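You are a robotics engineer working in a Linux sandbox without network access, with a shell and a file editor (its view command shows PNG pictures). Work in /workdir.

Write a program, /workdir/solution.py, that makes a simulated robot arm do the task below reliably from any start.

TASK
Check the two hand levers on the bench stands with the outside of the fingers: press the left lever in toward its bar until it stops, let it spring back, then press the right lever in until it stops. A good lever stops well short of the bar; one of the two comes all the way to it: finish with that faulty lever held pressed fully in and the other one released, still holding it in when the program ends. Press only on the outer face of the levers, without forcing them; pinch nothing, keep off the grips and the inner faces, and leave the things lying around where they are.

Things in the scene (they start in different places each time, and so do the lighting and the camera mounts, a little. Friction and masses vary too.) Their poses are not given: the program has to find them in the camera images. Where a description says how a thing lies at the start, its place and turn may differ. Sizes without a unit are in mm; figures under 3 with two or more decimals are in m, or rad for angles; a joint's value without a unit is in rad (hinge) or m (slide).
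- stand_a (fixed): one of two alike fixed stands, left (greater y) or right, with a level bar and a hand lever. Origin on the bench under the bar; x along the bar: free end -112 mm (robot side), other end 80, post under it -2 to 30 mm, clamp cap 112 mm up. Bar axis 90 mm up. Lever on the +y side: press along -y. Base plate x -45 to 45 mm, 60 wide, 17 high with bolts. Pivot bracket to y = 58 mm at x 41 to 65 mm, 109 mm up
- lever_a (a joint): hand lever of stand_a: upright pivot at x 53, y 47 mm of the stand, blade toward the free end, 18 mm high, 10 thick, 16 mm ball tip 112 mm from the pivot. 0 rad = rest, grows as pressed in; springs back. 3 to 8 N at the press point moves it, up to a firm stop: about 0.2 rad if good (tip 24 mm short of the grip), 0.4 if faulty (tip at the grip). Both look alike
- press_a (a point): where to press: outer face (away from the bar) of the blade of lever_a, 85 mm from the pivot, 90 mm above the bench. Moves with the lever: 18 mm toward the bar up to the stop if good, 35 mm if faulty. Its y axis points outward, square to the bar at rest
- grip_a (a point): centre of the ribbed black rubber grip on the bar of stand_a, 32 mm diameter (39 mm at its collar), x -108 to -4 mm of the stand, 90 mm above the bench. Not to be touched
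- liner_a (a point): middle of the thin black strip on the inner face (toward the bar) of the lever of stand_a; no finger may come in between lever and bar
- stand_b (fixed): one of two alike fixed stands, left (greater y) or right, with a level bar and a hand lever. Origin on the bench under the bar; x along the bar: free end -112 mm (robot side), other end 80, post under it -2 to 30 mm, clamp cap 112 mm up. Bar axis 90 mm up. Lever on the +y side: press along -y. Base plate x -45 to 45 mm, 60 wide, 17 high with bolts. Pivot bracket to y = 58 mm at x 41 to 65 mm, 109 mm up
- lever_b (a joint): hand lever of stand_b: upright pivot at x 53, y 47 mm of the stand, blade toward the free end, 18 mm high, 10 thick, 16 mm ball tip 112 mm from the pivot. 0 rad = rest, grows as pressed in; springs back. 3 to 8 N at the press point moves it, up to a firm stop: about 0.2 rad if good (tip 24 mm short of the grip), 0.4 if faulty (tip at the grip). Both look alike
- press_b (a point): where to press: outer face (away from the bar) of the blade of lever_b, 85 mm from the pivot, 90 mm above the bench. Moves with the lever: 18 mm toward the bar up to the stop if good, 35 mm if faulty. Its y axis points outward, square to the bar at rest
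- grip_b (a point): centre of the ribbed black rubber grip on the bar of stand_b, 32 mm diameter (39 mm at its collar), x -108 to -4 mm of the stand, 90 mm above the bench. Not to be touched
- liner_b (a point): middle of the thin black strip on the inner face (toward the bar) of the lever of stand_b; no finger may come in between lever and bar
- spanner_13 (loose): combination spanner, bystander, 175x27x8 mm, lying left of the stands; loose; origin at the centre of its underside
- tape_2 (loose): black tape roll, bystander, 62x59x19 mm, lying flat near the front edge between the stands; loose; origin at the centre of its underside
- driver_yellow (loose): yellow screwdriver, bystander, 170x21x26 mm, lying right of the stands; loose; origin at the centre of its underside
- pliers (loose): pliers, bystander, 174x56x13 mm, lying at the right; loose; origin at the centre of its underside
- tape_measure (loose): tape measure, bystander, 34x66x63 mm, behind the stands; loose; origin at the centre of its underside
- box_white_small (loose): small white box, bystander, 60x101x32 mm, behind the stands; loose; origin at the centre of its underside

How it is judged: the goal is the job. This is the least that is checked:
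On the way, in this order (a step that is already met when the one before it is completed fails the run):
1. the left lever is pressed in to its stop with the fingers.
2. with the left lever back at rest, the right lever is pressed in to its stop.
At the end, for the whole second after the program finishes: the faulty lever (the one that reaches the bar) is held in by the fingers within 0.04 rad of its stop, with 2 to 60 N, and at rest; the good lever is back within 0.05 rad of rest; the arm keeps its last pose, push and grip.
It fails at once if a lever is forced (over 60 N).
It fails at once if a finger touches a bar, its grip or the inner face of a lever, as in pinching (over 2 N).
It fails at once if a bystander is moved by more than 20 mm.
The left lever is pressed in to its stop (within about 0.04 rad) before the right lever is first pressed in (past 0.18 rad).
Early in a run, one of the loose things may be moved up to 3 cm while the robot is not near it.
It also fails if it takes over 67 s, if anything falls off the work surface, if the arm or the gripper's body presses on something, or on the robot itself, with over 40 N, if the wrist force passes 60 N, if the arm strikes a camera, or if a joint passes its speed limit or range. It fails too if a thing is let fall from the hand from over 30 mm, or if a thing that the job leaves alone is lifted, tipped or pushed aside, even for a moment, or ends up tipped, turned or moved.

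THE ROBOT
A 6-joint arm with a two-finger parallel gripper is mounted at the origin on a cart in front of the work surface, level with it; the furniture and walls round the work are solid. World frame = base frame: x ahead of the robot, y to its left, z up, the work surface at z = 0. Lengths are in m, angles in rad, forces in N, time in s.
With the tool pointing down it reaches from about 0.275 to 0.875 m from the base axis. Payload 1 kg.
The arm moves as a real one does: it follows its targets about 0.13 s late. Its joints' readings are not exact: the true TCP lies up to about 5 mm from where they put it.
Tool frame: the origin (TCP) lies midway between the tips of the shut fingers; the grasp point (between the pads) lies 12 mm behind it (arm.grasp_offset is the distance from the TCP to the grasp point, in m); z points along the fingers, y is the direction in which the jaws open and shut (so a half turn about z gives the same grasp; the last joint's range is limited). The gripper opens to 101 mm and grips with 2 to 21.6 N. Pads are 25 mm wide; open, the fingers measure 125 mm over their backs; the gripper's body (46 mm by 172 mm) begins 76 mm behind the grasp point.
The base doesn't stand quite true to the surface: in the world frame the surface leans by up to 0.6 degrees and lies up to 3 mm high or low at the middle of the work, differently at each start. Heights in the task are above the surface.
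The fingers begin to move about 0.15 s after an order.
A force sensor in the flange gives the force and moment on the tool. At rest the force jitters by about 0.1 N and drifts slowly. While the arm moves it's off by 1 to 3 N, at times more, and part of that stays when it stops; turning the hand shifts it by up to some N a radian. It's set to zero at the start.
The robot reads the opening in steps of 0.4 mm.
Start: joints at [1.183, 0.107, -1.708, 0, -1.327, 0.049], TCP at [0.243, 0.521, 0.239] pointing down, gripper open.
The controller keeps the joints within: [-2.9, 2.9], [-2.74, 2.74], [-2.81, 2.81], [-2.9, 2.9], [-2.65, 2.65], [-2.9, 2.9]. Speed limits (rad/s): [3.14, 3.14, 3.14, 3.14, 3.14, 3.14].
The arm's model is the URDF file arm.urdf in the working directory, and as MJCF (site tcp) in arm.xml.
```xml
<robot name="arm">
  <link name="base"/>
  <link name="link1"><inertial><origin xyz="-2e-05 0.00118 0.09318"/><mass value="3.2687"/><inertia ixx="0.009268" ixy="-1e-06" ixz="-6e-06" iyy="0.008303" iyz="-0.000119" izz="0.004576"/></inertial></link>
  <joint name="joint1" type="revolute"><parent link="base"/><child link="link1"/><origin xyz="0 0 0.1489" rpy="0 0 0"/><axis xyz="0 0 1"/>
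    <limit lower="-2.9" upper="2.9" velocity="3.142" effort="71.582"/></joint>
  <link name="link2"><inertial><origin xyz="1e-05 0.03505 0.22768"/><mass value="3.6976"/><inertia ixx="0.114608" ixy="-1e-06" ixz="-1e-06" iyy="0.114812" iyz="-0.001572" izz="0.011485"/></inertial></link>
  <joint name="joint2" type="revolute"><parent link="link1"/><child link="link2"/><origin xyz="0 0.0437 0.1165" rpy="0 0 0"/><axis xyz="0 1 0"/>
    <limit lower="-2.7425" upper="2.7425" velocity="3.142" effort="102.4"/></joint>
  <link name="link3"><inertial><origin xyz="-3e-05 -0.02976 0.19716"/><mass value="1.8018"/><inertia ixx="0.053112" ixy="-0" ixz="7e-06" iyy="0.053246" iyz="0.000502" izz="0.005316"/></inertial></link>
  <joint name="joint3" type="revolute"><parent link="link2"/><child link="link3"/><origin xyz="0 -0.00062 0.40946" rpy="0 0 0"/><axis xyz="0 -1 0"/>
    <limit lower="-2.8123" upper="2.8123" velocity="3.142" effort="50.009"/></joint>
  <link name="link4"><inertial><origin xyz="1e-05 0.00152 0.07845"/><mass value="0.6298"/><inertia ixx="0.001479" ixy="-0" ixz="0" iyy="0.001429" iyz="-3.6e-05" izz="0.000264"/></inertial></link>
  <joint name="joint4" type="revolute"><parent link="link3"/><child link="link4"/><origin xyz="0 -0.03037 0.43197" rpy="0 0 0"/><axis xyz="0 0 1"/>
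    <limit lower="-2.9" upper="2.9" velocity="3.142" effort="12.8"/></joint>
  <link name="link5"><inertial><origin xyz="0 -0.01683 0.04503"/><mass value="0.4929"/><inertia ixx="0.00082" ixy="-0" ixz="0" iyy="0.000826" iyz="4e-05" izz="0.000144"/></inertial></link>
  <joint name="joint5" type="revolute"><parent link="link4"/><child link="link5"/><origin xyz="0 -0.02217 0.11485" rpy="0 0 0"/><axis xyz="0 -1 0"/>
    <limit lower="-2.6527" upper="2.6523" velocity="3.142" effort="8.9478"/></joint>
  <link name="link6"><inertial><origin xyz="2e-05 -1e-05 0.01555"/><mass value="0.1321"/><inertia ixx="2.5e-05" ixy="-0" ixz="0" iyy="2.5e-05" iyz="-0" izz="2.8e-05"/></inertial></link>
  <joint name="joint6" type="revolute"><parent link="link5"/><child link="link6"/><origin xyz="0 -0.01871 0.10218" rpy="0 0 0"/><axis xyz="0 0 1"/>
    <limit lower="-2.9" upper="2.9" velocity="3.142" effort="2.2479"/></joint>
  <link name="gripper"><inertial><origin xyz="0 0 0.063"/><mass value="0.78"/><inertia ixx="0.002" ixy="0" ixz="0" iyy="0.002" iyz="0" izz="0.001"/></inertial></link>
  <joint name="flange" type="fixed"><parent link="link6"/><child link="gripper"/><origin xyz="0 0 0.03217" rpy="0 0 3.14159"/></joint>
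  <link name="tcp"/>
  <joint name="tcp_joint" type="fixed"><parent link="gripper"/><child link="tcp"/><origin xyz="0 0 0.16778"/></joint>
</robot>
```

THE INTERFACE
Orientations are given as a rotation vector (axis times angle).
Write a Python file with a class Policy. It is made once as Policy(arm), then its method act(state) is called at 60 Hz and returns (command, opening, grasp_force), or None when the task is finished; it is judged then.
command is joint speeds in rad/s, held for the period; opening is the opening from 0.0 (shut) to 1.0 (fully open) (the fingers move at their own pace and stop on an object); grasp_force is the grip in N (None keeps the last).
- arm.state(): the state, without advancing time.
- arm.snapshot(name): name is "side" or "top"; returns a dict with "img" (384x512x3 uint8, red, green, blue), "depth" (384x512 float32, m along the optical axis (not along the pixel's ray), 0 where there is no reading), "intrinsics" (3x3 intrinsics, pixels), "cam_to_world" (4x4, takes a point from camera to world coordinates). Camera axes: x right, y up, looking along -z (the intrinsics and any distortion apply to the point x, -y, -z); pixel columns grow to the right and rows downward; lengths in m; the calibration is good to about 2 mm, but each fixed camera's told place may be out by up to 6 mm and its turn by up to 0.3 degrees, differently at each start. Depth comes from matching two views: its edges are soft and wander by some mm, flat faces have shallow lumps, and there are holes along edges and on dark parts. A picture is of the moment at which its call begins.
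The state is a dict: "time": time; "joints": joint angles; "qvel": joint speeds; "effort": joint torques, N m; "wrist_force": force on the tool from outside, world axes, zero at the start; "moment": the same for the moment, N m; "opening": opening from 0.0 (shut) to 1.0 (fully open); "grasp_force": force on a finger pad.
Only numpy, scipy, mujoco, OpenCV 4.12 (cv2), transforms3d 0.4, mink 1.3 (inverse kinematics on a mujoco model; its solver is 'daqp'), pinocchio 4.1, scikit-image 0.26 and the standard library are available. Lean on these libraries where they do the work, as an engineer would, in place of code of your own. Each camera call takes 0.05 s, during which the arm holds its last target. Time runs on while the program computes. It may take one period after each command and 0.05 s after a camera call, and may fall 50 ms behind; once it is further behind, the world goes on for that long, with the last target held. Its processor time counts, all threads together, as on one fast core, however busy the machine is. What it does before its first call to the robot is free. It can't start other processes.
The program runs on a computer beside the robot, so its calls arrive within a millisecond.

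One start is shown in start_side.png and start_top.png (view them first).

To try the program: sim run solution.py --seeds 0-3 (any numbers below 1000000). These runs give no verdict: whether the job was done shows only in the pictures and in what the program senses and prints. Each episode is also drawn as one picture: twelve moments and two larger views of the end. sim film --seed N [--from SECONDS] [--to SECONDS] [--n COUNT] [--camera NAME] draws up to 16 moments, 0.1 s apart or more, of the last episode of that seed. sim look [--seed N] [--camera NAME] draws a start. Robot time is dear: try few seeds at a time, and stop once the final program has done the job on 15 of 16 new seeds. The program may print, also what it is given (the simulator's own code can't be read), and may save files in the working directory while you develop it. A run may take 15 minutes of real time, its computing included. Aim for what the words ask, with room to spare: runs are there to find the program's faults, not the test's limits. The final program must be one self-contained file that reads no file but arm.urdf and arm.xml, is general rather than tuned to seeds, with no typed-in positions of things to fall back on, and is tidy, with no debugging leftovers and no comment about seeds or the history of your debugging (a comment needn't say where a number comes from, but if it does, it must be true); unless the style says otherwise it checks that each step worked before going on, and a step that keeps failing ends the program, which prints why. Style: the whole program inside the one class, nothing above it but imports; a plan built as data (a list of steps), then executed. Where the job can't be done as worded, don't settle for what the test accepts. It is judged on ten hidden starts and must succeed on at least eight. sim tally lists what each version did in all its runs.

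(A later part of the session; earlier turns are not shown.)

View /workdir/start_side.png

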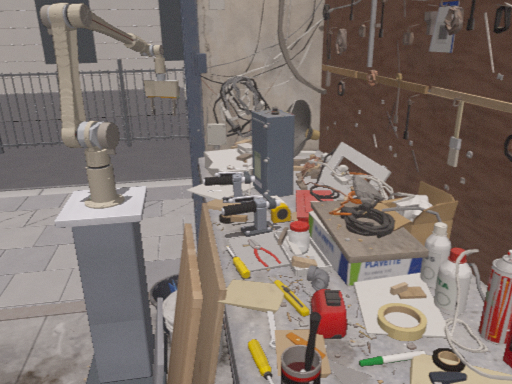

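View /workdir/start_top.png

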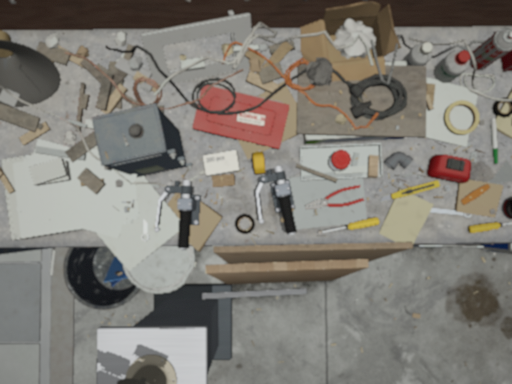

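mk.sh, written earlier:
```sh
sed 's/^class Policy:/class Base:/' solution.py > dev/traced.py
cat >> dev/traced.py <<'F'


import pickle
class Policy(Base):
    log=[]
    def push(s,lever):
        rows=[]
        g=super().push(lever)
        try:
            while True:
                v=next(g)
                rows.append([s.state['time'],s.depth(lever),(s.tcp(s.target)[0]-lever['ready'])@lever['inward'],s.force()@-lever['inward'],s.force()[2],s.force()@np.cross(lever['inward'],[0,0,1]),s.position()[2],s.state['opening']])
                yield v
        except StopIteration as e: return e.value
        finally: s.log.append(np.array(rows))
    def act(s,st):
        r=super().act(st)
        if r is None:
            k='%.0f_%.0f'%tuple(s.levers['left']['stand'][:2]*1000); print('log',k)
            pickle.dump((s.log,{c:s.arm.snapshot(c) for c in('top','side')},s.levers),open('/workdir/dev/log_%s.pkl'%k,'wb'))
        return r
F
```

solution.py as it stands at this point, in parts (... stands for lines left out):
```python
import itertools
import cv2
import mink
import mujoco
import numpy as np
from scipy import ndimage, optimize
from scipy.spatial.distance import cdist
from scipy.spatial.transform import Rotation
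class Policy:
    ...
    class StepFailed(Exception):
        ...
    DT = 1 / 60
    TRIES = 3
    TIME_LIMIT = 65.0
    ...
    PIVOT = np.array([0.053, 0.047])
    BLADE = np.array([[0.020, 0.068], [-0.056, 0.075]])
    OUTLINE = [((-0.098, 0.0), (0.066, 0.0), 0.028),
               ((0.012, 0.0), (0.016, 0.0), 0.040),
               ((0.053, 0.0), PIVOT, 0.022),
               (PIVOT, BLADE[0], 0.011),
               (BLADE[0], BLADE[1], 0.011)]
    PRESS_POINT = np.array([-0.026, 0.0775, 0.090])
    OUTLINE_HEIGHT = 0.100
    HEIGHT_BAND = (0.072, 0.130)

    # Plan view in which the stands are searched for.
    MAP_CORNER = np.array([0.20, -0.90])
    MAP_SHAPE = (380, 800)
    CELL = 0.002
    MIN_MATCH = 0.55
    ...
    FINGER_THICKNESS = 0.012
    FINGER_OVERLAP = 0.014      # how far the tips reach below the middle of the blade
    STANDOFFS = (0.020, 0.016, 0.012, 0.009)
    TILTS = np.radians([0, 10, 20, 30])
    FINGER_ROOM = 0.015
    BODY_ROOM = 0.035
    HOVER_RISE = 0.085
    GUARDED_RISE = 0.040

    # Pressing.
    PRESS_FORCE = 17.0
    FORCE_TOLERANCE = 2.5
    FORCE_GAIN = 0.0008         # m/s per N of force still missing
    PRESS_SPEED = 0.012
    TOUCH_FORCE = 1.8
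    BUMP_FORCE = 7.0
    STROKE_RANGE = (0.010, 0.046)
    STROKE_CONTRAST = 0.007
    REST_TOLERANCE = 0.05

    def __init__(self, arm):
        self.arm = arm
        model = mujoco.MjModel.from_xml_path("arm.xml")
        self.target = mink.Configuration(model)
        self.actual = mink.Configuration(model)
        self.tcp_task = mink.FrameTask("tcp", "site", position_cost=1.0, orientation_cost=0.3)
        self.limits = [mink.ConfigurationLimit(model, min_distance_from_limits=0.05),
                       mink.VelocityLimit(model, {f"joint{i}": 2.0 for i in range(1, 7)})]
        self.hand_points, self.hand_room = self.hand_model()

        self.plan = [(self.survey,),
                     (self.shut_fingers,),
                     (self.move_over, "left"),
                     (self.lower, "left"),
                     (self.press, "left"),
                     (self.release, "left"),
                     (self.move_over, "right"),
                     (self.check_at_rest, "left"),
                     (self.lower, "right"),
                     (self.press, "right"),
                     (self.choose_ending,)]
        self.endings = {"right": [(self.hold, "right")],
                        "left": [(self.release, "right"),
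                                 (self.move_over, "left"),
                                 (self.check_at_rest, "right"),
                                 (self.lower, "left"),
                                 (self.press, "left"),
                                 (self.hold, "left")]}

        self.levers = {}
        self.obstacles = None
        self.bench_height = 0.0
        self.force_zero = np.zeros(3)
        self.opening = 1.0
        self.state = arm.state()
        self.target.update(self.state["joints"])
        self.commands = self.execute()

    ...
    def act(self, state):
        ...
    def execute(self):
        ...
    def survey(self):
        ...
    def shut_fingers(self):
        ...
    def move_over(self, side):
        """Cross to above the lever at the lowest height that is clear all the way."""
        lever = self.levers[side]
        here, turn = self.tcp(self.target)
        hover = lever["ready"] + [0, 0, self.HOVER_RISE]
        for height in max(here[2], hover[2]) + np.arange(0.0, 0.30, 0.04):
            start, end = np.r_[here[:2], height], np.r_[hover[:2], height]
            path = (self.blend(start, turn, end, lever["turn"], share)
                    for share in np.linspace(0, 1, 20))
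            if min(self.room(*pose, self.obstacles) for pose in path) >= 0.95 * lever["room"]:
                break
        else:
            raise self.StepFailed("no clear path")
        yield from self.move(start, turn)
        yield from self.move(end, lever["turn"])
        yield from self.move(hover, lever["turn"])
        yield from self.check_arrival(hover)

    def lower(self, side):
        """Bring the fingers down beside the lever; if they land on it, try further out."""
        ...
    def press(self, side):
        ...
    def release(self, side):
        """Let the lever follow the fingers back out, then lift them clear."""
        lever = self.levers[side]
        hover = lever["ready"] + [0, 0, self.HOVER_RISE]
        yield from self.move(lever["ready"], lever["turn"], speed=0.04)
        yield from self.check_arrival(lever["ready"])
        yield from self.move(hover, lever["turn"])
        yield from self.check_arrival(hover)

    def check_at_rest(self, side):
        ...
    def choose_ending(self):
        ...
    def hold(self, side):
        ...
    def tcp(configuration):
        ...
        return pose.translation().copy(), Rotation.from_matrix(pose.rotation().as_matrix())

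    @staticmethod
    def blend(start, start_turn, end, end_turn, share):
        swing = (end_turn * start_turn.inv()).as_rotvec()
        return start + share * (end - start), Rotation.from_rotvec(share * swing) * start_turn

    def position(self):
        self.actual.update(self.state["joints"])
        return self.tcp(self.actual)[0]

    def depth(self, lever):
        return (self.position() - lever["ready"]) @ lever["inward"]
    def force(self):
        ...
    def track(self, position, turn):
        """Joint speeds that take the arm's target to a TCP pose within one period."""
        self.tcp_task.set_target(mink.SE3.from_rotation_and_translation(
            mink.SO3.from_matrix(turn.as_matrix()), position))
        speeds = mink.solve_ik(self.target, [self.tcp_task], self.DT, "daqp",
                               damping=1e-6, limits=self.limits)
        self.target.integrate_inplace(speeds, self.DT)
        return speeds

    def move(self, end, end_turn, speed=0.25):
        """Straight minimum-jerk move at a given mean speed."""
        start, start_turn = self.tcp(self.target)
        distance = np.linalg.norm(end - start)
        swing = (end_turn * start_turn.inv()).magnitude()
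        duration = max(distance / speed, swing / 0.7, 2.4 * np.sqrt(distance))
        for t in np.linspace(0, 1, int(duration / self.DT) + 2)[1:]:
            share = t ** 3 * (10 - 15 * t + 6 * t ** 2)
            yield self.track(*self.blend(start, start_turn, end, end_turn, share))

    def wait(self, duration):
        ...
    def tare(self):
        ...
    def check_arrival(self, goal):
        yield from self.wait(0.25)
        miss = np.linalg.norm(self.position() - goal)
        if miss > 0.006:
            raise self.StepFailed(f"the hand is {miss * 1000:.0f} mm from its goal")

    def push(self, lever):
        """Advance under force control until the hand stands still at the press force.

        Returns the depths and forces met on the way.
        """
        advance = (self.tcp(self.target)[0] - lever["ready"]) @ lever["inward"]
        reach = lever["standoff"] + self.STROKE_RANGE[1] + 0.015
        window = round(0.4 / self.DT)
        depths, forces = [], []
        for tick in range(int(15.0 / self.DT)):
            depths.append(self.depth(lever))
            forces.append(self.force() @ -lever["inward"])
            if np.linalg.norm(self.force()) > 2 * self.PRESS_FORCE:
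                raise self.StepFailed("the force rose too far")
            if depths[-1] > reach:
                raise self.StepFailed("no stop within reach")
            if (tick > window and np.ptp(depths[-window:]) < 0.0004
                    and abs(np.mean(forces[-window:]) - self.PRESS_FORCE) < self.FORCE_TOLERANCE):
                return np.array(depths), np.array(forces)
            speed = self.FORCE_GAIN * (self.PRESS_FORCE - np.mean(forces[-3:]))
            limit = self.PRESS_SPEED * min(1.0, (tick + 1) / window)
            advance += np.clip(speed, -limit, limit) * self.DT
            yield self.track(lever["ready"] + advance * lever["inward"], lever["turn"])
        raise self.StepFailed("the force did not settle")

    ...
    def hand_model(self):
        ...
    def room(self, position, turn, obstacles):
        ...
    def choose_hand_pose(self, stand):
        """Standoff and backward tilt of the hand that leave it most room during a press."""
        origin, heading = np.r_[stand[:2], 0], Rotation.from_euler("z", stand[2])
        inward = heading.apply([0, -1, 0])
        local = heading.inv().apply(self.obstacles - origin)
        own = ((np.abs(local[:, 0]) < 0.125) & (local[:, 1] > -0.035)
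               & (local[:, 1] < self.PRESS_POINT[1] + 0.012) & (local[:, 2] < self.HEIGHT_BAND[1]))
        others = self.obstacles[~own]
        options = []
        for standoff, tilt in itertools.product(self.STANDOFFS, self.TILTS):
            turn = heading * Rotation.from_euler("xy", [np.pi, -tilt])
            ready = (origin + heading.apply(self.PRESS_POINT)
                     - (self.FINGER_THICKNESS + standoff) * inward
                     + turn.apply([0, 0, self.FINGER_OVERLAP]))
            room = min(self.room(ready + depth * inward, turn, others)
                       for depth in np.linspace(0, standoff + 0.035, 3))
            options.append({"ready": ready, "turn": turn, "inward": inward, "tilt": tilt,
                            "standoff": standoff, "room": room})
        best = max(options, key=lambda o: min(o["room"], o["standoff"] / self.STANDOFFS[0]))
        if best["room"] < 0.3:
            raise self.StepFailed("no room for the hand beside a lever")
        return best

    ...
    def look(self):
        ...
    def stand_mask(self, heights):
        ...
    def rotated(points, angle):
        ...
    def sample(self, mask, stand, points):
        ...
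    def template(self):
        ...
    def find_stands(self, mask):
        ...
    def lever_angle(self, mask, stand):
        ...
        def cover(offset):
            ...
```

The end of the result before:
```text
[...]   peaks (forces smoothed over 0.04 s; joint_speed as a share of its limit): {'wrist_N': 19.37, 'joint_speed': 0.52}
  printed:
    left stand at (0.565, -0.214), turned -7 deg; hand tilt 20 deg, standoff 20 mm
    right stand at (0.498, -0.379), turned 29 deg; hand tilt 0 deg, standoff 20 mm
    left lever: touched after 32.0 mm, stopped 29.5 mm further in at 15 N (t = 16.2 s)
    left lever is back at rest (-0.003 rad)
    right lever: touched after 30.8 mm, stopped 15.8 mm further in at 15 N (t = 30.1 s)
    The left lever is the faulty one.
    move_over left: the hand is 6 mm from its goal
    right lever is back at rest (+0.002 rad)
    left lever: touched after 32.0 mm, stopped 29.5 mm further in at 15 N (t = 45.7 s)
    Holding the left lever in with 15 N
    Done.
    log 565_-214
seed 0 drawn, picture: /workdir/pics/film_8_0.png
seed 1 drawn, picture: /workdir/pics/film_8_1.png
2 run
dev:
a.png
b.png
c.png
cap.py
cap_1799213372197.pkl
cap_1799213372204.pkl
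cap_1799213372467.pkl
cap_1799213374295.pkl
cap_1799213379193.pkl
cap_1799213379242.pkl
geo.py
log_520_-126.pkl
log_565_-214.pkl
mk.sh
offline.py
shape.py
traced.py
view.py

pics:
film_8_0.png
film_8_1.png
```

```bash
cd /workdir; cat > dev/plot.py <<'E'
import sys,pickle,numpy as np,cv2
rows=[]
for f in sys.argv[1:]:
    log,_,_=pickle.load(open(f,'rb'));ims=[]
    for L in log[:3]:
        im=np.full((500,600,3),255,np.uint8);im[::50]=210;im[:,::80]=210;im[450]=0
        for c,col in((3,(0,0,255)),(4,(255,0,0)),(5,(0,160,0))):
            cv2.polylines(im,[np.int32(np.c_[L[:,1]*8000,450-L[:,c]*20])],False,col)
        cv2.polylines(im,[np.int32(np.c_[(L[:,0]-L[0,0])*40,450-L[:,3]*20])],False,(150,150,150))
        ims.append(im)
        print(f);np.set_printoptions(precision=1,suppress=True);print((L*[1,1e3,1e3,1,1,1,1e3,100])[::45]) if len(sys.argv)<4 else 0
    while len(ims)<3: ims.append(im*0)
    rows.append(np.hstack(ims))
cv2.imwrite('dev/a.png',np.vstack(rows))
E
python3 dev/plot.py dev/log_*
```

View /workdir/dev/a.png

View /workdir/pics/film_8_1.png

```text
dev/log_520_-126.pkl
[[ 7.8  0.7  0.  -0.1  0.2  0.1 76.2  0.4]
 [ 8.6  5.8  6.9  0.4 -0.4  0.2 76.   0.4]
 [ 9.3 14.9 15.9  0.2 -0.2  0.1 76.1  0.4]
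 [10.1 23.8 24.9  0.5 -0.1  0.2 76.2  0.4]
 [10.8 31.4 33.4  4.5  2.2  3.  75.9  0.4]
 [11.6 37.4 40.1  6.6  3.7  5.2 75.7  0.4]
 [12.3 42.1 46.2  8.8  5.3  6.1 75.6  0.4]
 [13.1 42.2 49.7 13.2  6.1  6.3 75.6  0.4]]
dev/log_520_-126.pkl
[[20.6  0.7  0.   0.1 -0.1 -0.1 76.2  0.4]
 [21.4  5.8  6.9  0.5  0.1  0.3 76.   0.4]
 [22.1 14.9 15.9  0.1 -0.3  0.  76.2  0.4]
 [22.9 23.9 24.9  0.9 -0.4 -0.6 76.1  0.4]
 [23.6 30.5 32.8  5.3  3.6  3.3 75.8  0.4]
 [24.4 35.7 39.3  6.7  5.   4.7 75.4  0.4]
 [25.1 41.3 45.3  6.9  5.3  6.  75.1  0.4]
 [25.9 47.1 51.3  7.1  6.2  6.7 75.   0.4]
 [26.6 51.6 57.1  8.9  7.1  7.3 75.   0.4]
 [27.4 51.7 60.7 12.9  9.4  7.2 75.1  0.4]]
dev/log_565_-214.pkl
[[ 8.1  0.5  0.   0.   0.  -0.1 82.3  0.4]
 [ 8.9  5.7  6.9 -0.1 -0.6  0.2 81.4  0.4]
 [ 9.6 14.8 15.9  0.2 -0.5  0.  82.2  0.4]
 [10.4 23.8 24.9  0.3 -0.6 -0.1 82.2  0.4]
 [11.1 32.  33.9  2.2 -0.6 -0.2 82.2  0.4]
 [11.9 39.4 41.6  5.9  2.8  3.6 81.5  0.4]
 [12.6 45.5 48.2  6.5  3.7  4.7 80.9  0.4]
 [13.4 51.5 54.4  6.9  3.7  5.5 80.5  0.4]
 [14.1 57.6 60.5  6.9  4.5  6.3 80.3  0.4]
 [14.9 61.2 66.1 10.1  5.2  6.6 80.3  0.4]
 [15.6 61.4 69.1 13.6  6.3  7.2 80.3  0.4]]
dev/log_565_-214.pkl
[[23.6  1.9  0.   0.  -0.1 -0.  80.9  0.4]
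 [24.4  6.9  6.9 -0.2 -0.7  0.3 80.8  0.4]
 [25.1 16.1 15.9 -0.1 -0.3 -0.3 81.   0.4]
 [25.9 25.1 24.9  0.3 -0.5 -0.2 81.1  0.4]
 [26.6 31.9 33.8  3.5  1.3  0.3 81.   0.4]
 [27.4 39.2 41.3  5.6  2.7  3.4 80.2  0.4]
 [28.1 45.1 47.8  6.3  3.8  4.3 80.1  0.4]
 [28.9 46.5 53.2 10.8  7.1  4.5 80.1  0.4]
 [29.6 46.6 55.9 13.8  9.4  4.4 80.1  0.4]]
dev/log_565_-214.pkl
[[37.6  0.5  0.  -0.1 -0.1 -0.1 82.3  0.4]
 [38.4  5.7  6.9  0.  -0.4 -0.1 81.4  0.4]
 [39.1 14.8 15.9  0.5 -0.2  0.3 82.2  0.4]
 [39.9 23.8 24.9  0.  -0.5  0.6 82.2  0.4]
 [40.6 32.  33.9  1.9 -0.2  0.3 82.2  0.4]
 [41.4 39.3 41.4  5.9  3.3  4.2 81.5  0.4]
 [42.1 45.3 48.   6.5  3.8  4.7 80.9  0.4]
 [42.9 51.4 54.3  6.7  3.7  5.9 80.5  0.4]
 [43.6 57.5 60.4  6.6  4.7  6.  80.3  0.4]
 [44.4 61.2 66.2 10.   5.8  6.9 80.3  0.4]
 [45.1 61.4 69.2 13.6  6.5  7.1 80.3  0.4]]
```

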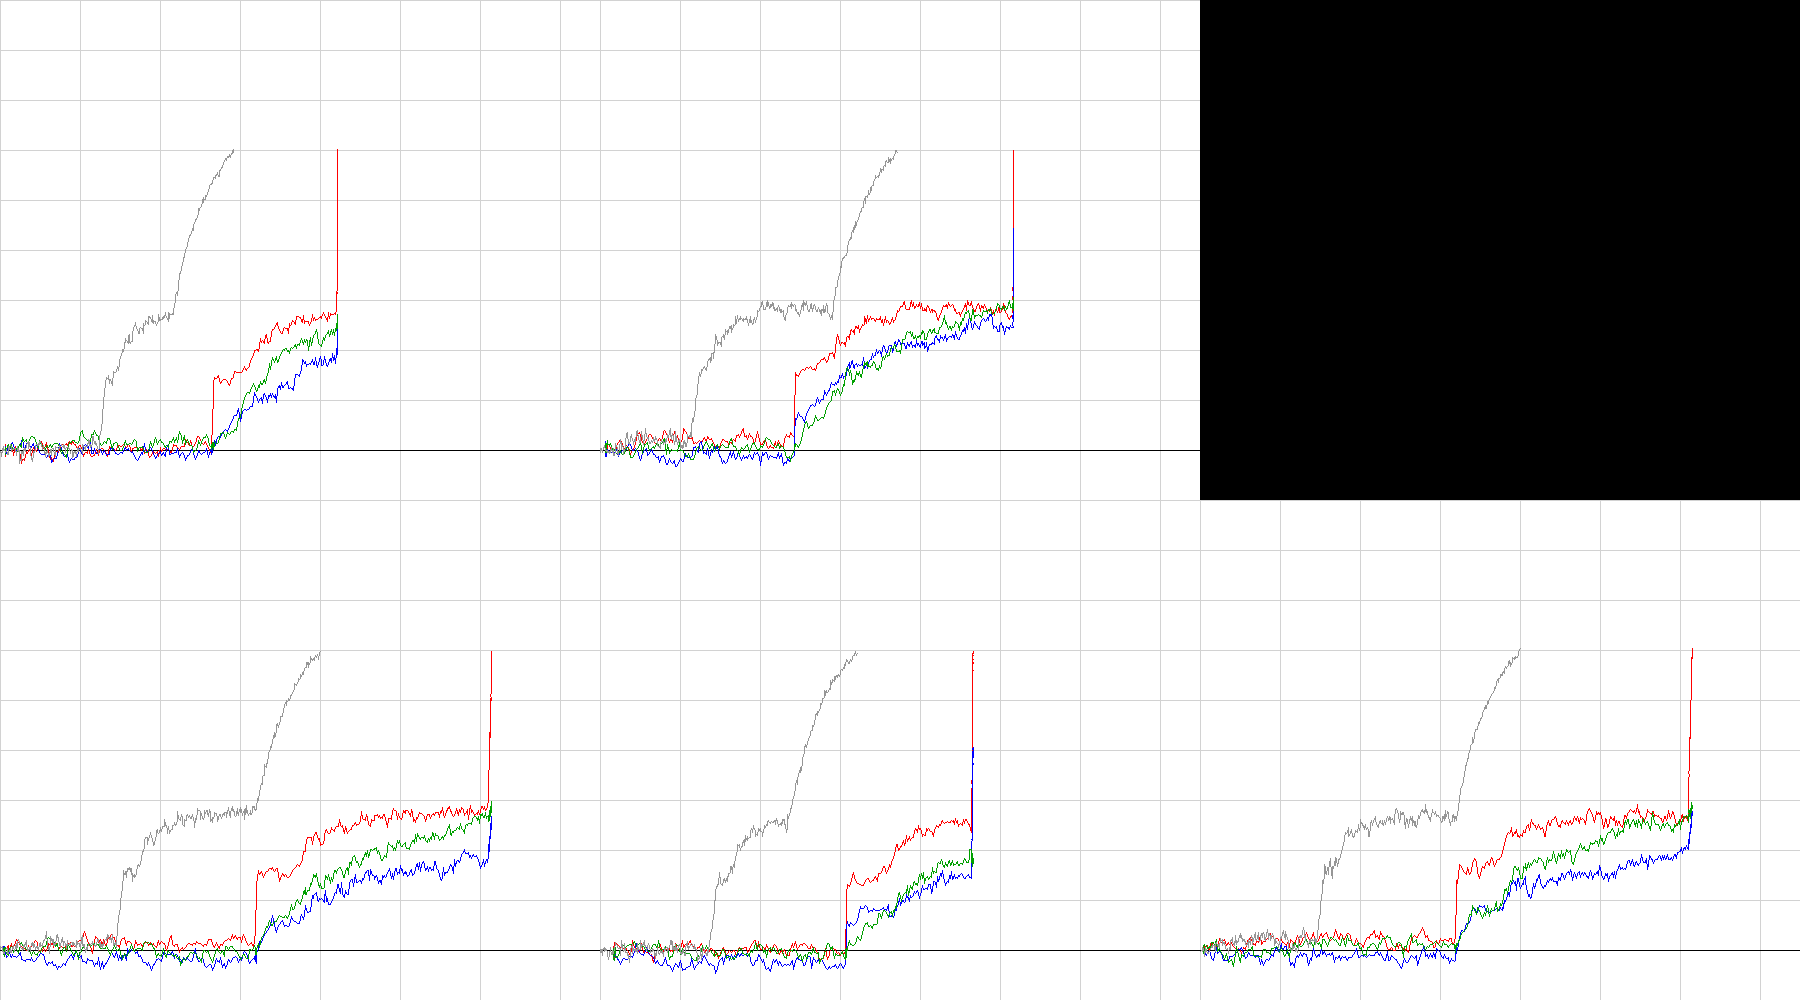

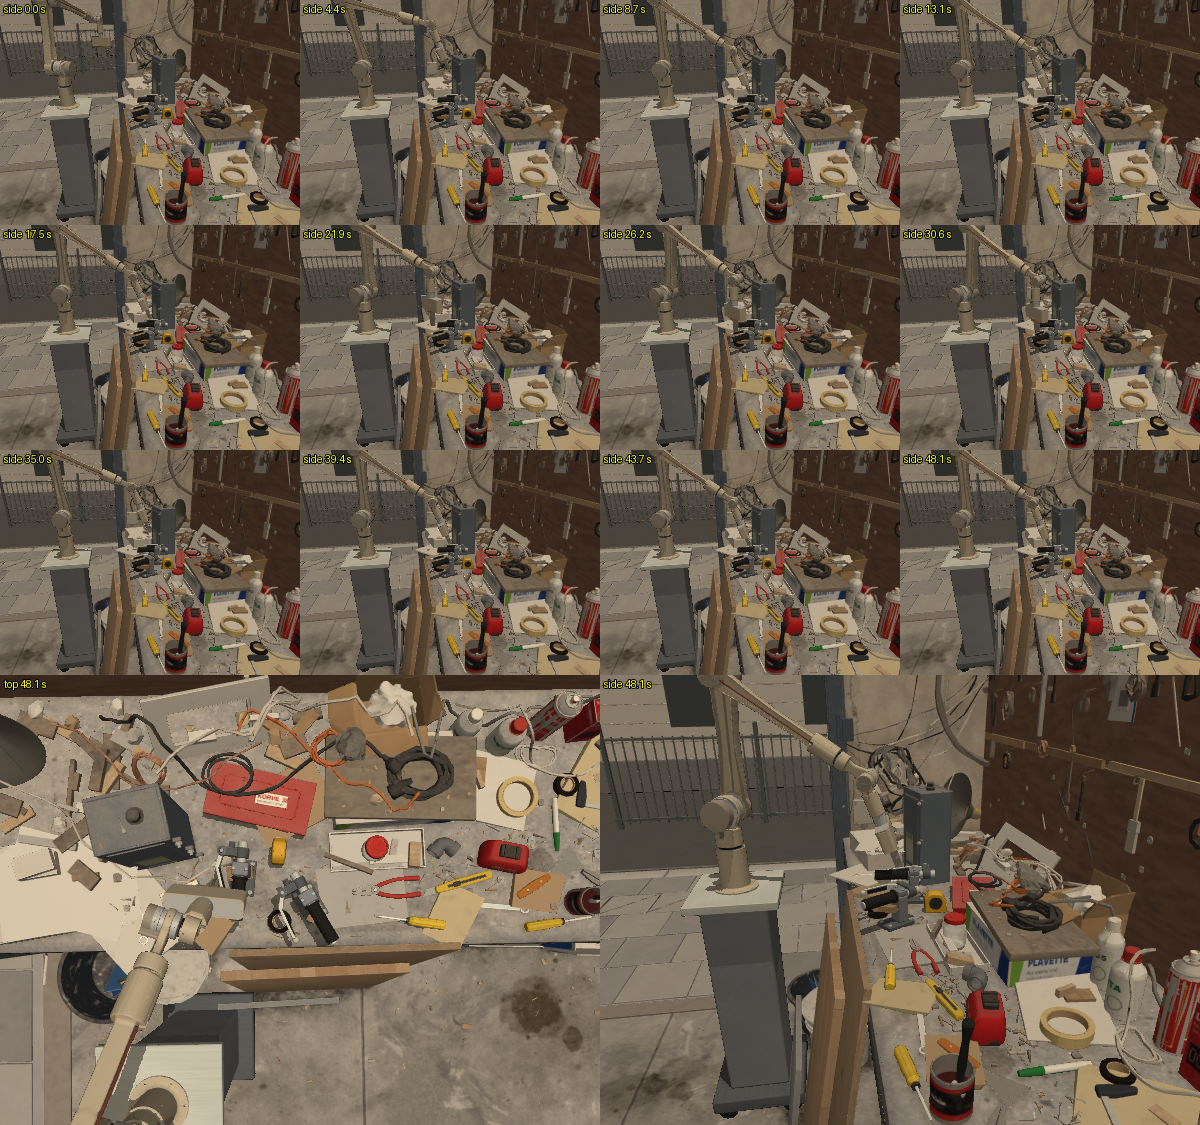

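```bash
cd /workdir; python3 - <<'E'
s=open('solution.py').read()
def r(a,b):
    global s
    assert a in s,a
    s=s.replace(a,b)
r("""    OUTLINE_HEIGHT = 0.100
""","""    PRESS_DIRECTION = np.array([-0.2, -0.98, 0.0])     # chord of the press point's arc
    OUTLINE_HEIGHT = 0.100
""")
r("heading.apply([0, -1, 0])","heading.apply(self.PRESS_DIRECTION)")
r("""            ready = (origin + heading.apply(self.PRESS_POINT)
                     - (self.FINGER_THICKNESS + standoff) * inward
                     + turn.apply([0, 0, self.FINGER_OVERLAP]))""",
"""            ready = (origin + heading.apply(self.PRESS_POINT + [0, self.FINGER_THICKNESS, 0])
                     - standoff * inward + turn.apply([0, 0, self.FINGER_OVERLAP]))""")
r("FORCE_GAIN = 0.0008","FORCE_GAIN = 0.0012")
r("PRESS_SPEED = 0.012","PRESS_SPEED = 0.013")
r("STROKE_CONTRAST = 0.007","STROKE_CONTRAST = 0.005")
r("""        self.force_zero = np.zeros(3)
""","""        self.force_zero = np.zeros(3)
        self.sag = np.zeros(3)      # where the TCP settles, relative to its target
""")
r("here, turn = self.tcp(self.target)","here, turn = self.commanded()")
r("start, start_turn = self.tcp(self.target)","start, start_turn = self.commanded()")
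r("advance = (self.tcp(self.target)[0]","advance = (self.commanded()[0]")
r("""        yield from self.move(hover, lever["turn"])
        yield from self.check_arrival(hover)

    def lower""","""        yield from self.move(hover, lever["turn"])
        yield from self.check_arrival(hover)
        self.sag = self.sag + self.position() - hover

    def lower""")
r("""    def position(self):""","""    def commanded(self):
        position, turn = self.tcp(self.target)
        return position + self.sag, turn

    def position(self):""")
r("turn.as_matrix()), position))","turn.as_matrix()), position - self.sag))")
r("""        yield from self.wait(0.25)
        miss""","""        yield from self.wait(0.35)
        miss""")
r("miss > 0.006","miss > 0.012")
open('solution.py','w').write(s)
E
rm dev/log_*; sed -i 's/s.tcp(s.target)\[0\]/s.commanded()[0]/' dev/mk.sh; sh dev/mk.sh; sim run dev/traced.py --seeds 2-5; python3 dev/plot.py dev/log_*
cat > dev/zoom.py <<'E'
import sys,pickle,numpy as np,cv2
rows=[]
for f in sys.argv[1:]:
    _,S,L=pickle.load(open(f,'rb'));l=max(L.values(),key=lambda l:l['stroke']);p=l['ready']+l['stop']*l['inward'];ims=[]
    for c in('top','side'):
        s=S[c];q=np.linalg.inv(s['cam_to_world'])@np.r_[p,1];u=s['intrinsics']@(q[:3]*[1,-1,-1]);u=(u[:2]/u[2]).astype(int)
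        ims.append(cv2.resize(s['img'][u[1]-40:u[1]+40,u[0]-40:u[0]+40,::-1],None,fx=6,fy=6,interpolation=cv2.INTER_CUBIC))
    rows.append(np.vstack(ims))
cv2.imwrite('dev/b.png',np.hstack(rows))
E
python3 dev/zoom.py dev/log_*
```

View /workdir/dev/a.png

View /workdir/dev/b.png

```text
seed 2: ran (29.16 s, 0.62 s of it while the program computed)
  peaks (forces smoothed over 0.04 s; joint_speed as a share of its limit): {'wrist_N': 17.07, 'joint_speed': 0.39}
  printed:
    left stand at (0.498, -0.131), turned -15 deg; hand tilt 0 deg, standoff 20 mm
    right stand at (0.516, -0.398), turned 4 deg; hand tilt 0 deg, standoff 20 mm
    left lever: touched after 30.0 mm, stopped 16.8 mm further in at 15 N (t = 13.2 s)
    left lever is back at rest (+0.002 rad)
    right lever: touched after 26.2 mm, stopped 27.9 mm further in at 15 N (t = 26.7 s)
    The right lever is the faulty one.
    Holding the right lever in with 15 N
    Done.
    log 498_-131
seed 3: ran (41.5 s, 0.57 s of it while the program computed)
  peaks (forces smoothed over 0.04 s; joint_speed as a share of its limit): {'wrist_N': 18.51, 'joint_speed': 0.34}
  printed:
    left stand at (0.603, -0.220), turned 9 deg; hand tilt 10 deg, standoff 20 mm
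    right stand at (0.495, -0.429), turned 20 deg; hand tilt 0 deg, standoff 20 mm
    left lever: touched after 19.6 mm, stopped 30.9 mm further in at 15 N (t = 14.1 s)
    left lever is back at rest (-0.002 rad)
    right lever: touched after 18.3 mm, stopped 17.2 mm further in at 15 N (t = 26.1 s)
    The left lever is the faulty one.
    right lever is back at rest (-0.007 rad)
    left lever: touched after 19.6 mm, stopped 30.8 mm further in at 15 N (t = 39.1 s)
    Holding the left lever in with 15 N
    Done.
    log 603_-220
seed 4: ran (29.73 s, 0.53 s of it while the program computed)
  peaks (forces smoothed over 0.04 s; joint_speed as a share of its limit): {'wrist_N': 16.2, 'joint_speed': 0.34}
  printed:
    left stand at (0.547, -0.208), turned 6 deg; hand tilt 0 deg, standoff 20 mm
    right stand at (0.493, -0.430), turned -31 deg; hand tilt 0 deg, standoff 20 mm
    left lever: touched after 27.3 mm, stopped 18.6 mm further in at 15 N (t = 13.4 s)
    left lever is back at rest (-0.002 rad)
    right lever: touched after 27.3 mm, stopped 33.1 mm further in at 15 N (t = 27.2 s)
    The right lever is the faulty one.
    Holding the right lever in with 15 N
    Done.
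    log 547_-208
seed 5: ran (43.03 s, 0.53 s of it while the program computed)
  peaks (forces smoothed over 0.04 s; joint_speed as a share of its limit): {'wrist_N': 16.93, 'joint_speed': 0.39}
  printed:
    left stand at (0.513, -0.126), turned -17 deg; hand tilt 10 deg, standoff 20 mm
    right stand at (0.488, -0.480), turned -5 deg; hand tilt 0 deg, standoff 20 mm
    left lever: touched after 24.7 mm, stopped 32.1 mm further in at 15 N (t = 13.8 s)
    left lever is back at rest (-0.009 rad)
    right lever: touched after 27.5 mm, stopped 17.3 mm further in at 15 N (t = 27.0 s)
    The left lever is the faulty one.
    right lever is back at rest (-0.009 rad)
    left lever: touched after 24.7 mm, stopped 32.0 mm further in at 15 N (t = 40.6 s)
    Holding the left lever in with 16 N
    Done.
    log 513_-126
seed 2 drawn, picture: /workdir/pics/film_12_2.png
seed 3 drawn, picture: /workdir/pics/film_12_3.png
seed 4 drawn, picture: /workdir/pics/film_12_4.png
seed 5 drawn, picture: /workdir/pics/film_12_5.png
4 run
dev/log_498_-131.pkl
dev/log_498_-131.pkl
dev/log_513_-126.pkl
dev/log_513_-126.pkl
dev/log_513_-126.pkl
dev/log_547_-208.pkl
dev/log_547_-208.pkl
dev/log_603_-220.pkl
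dev/log_603_-220.pkl
dev/log_603_-220.pkl
```

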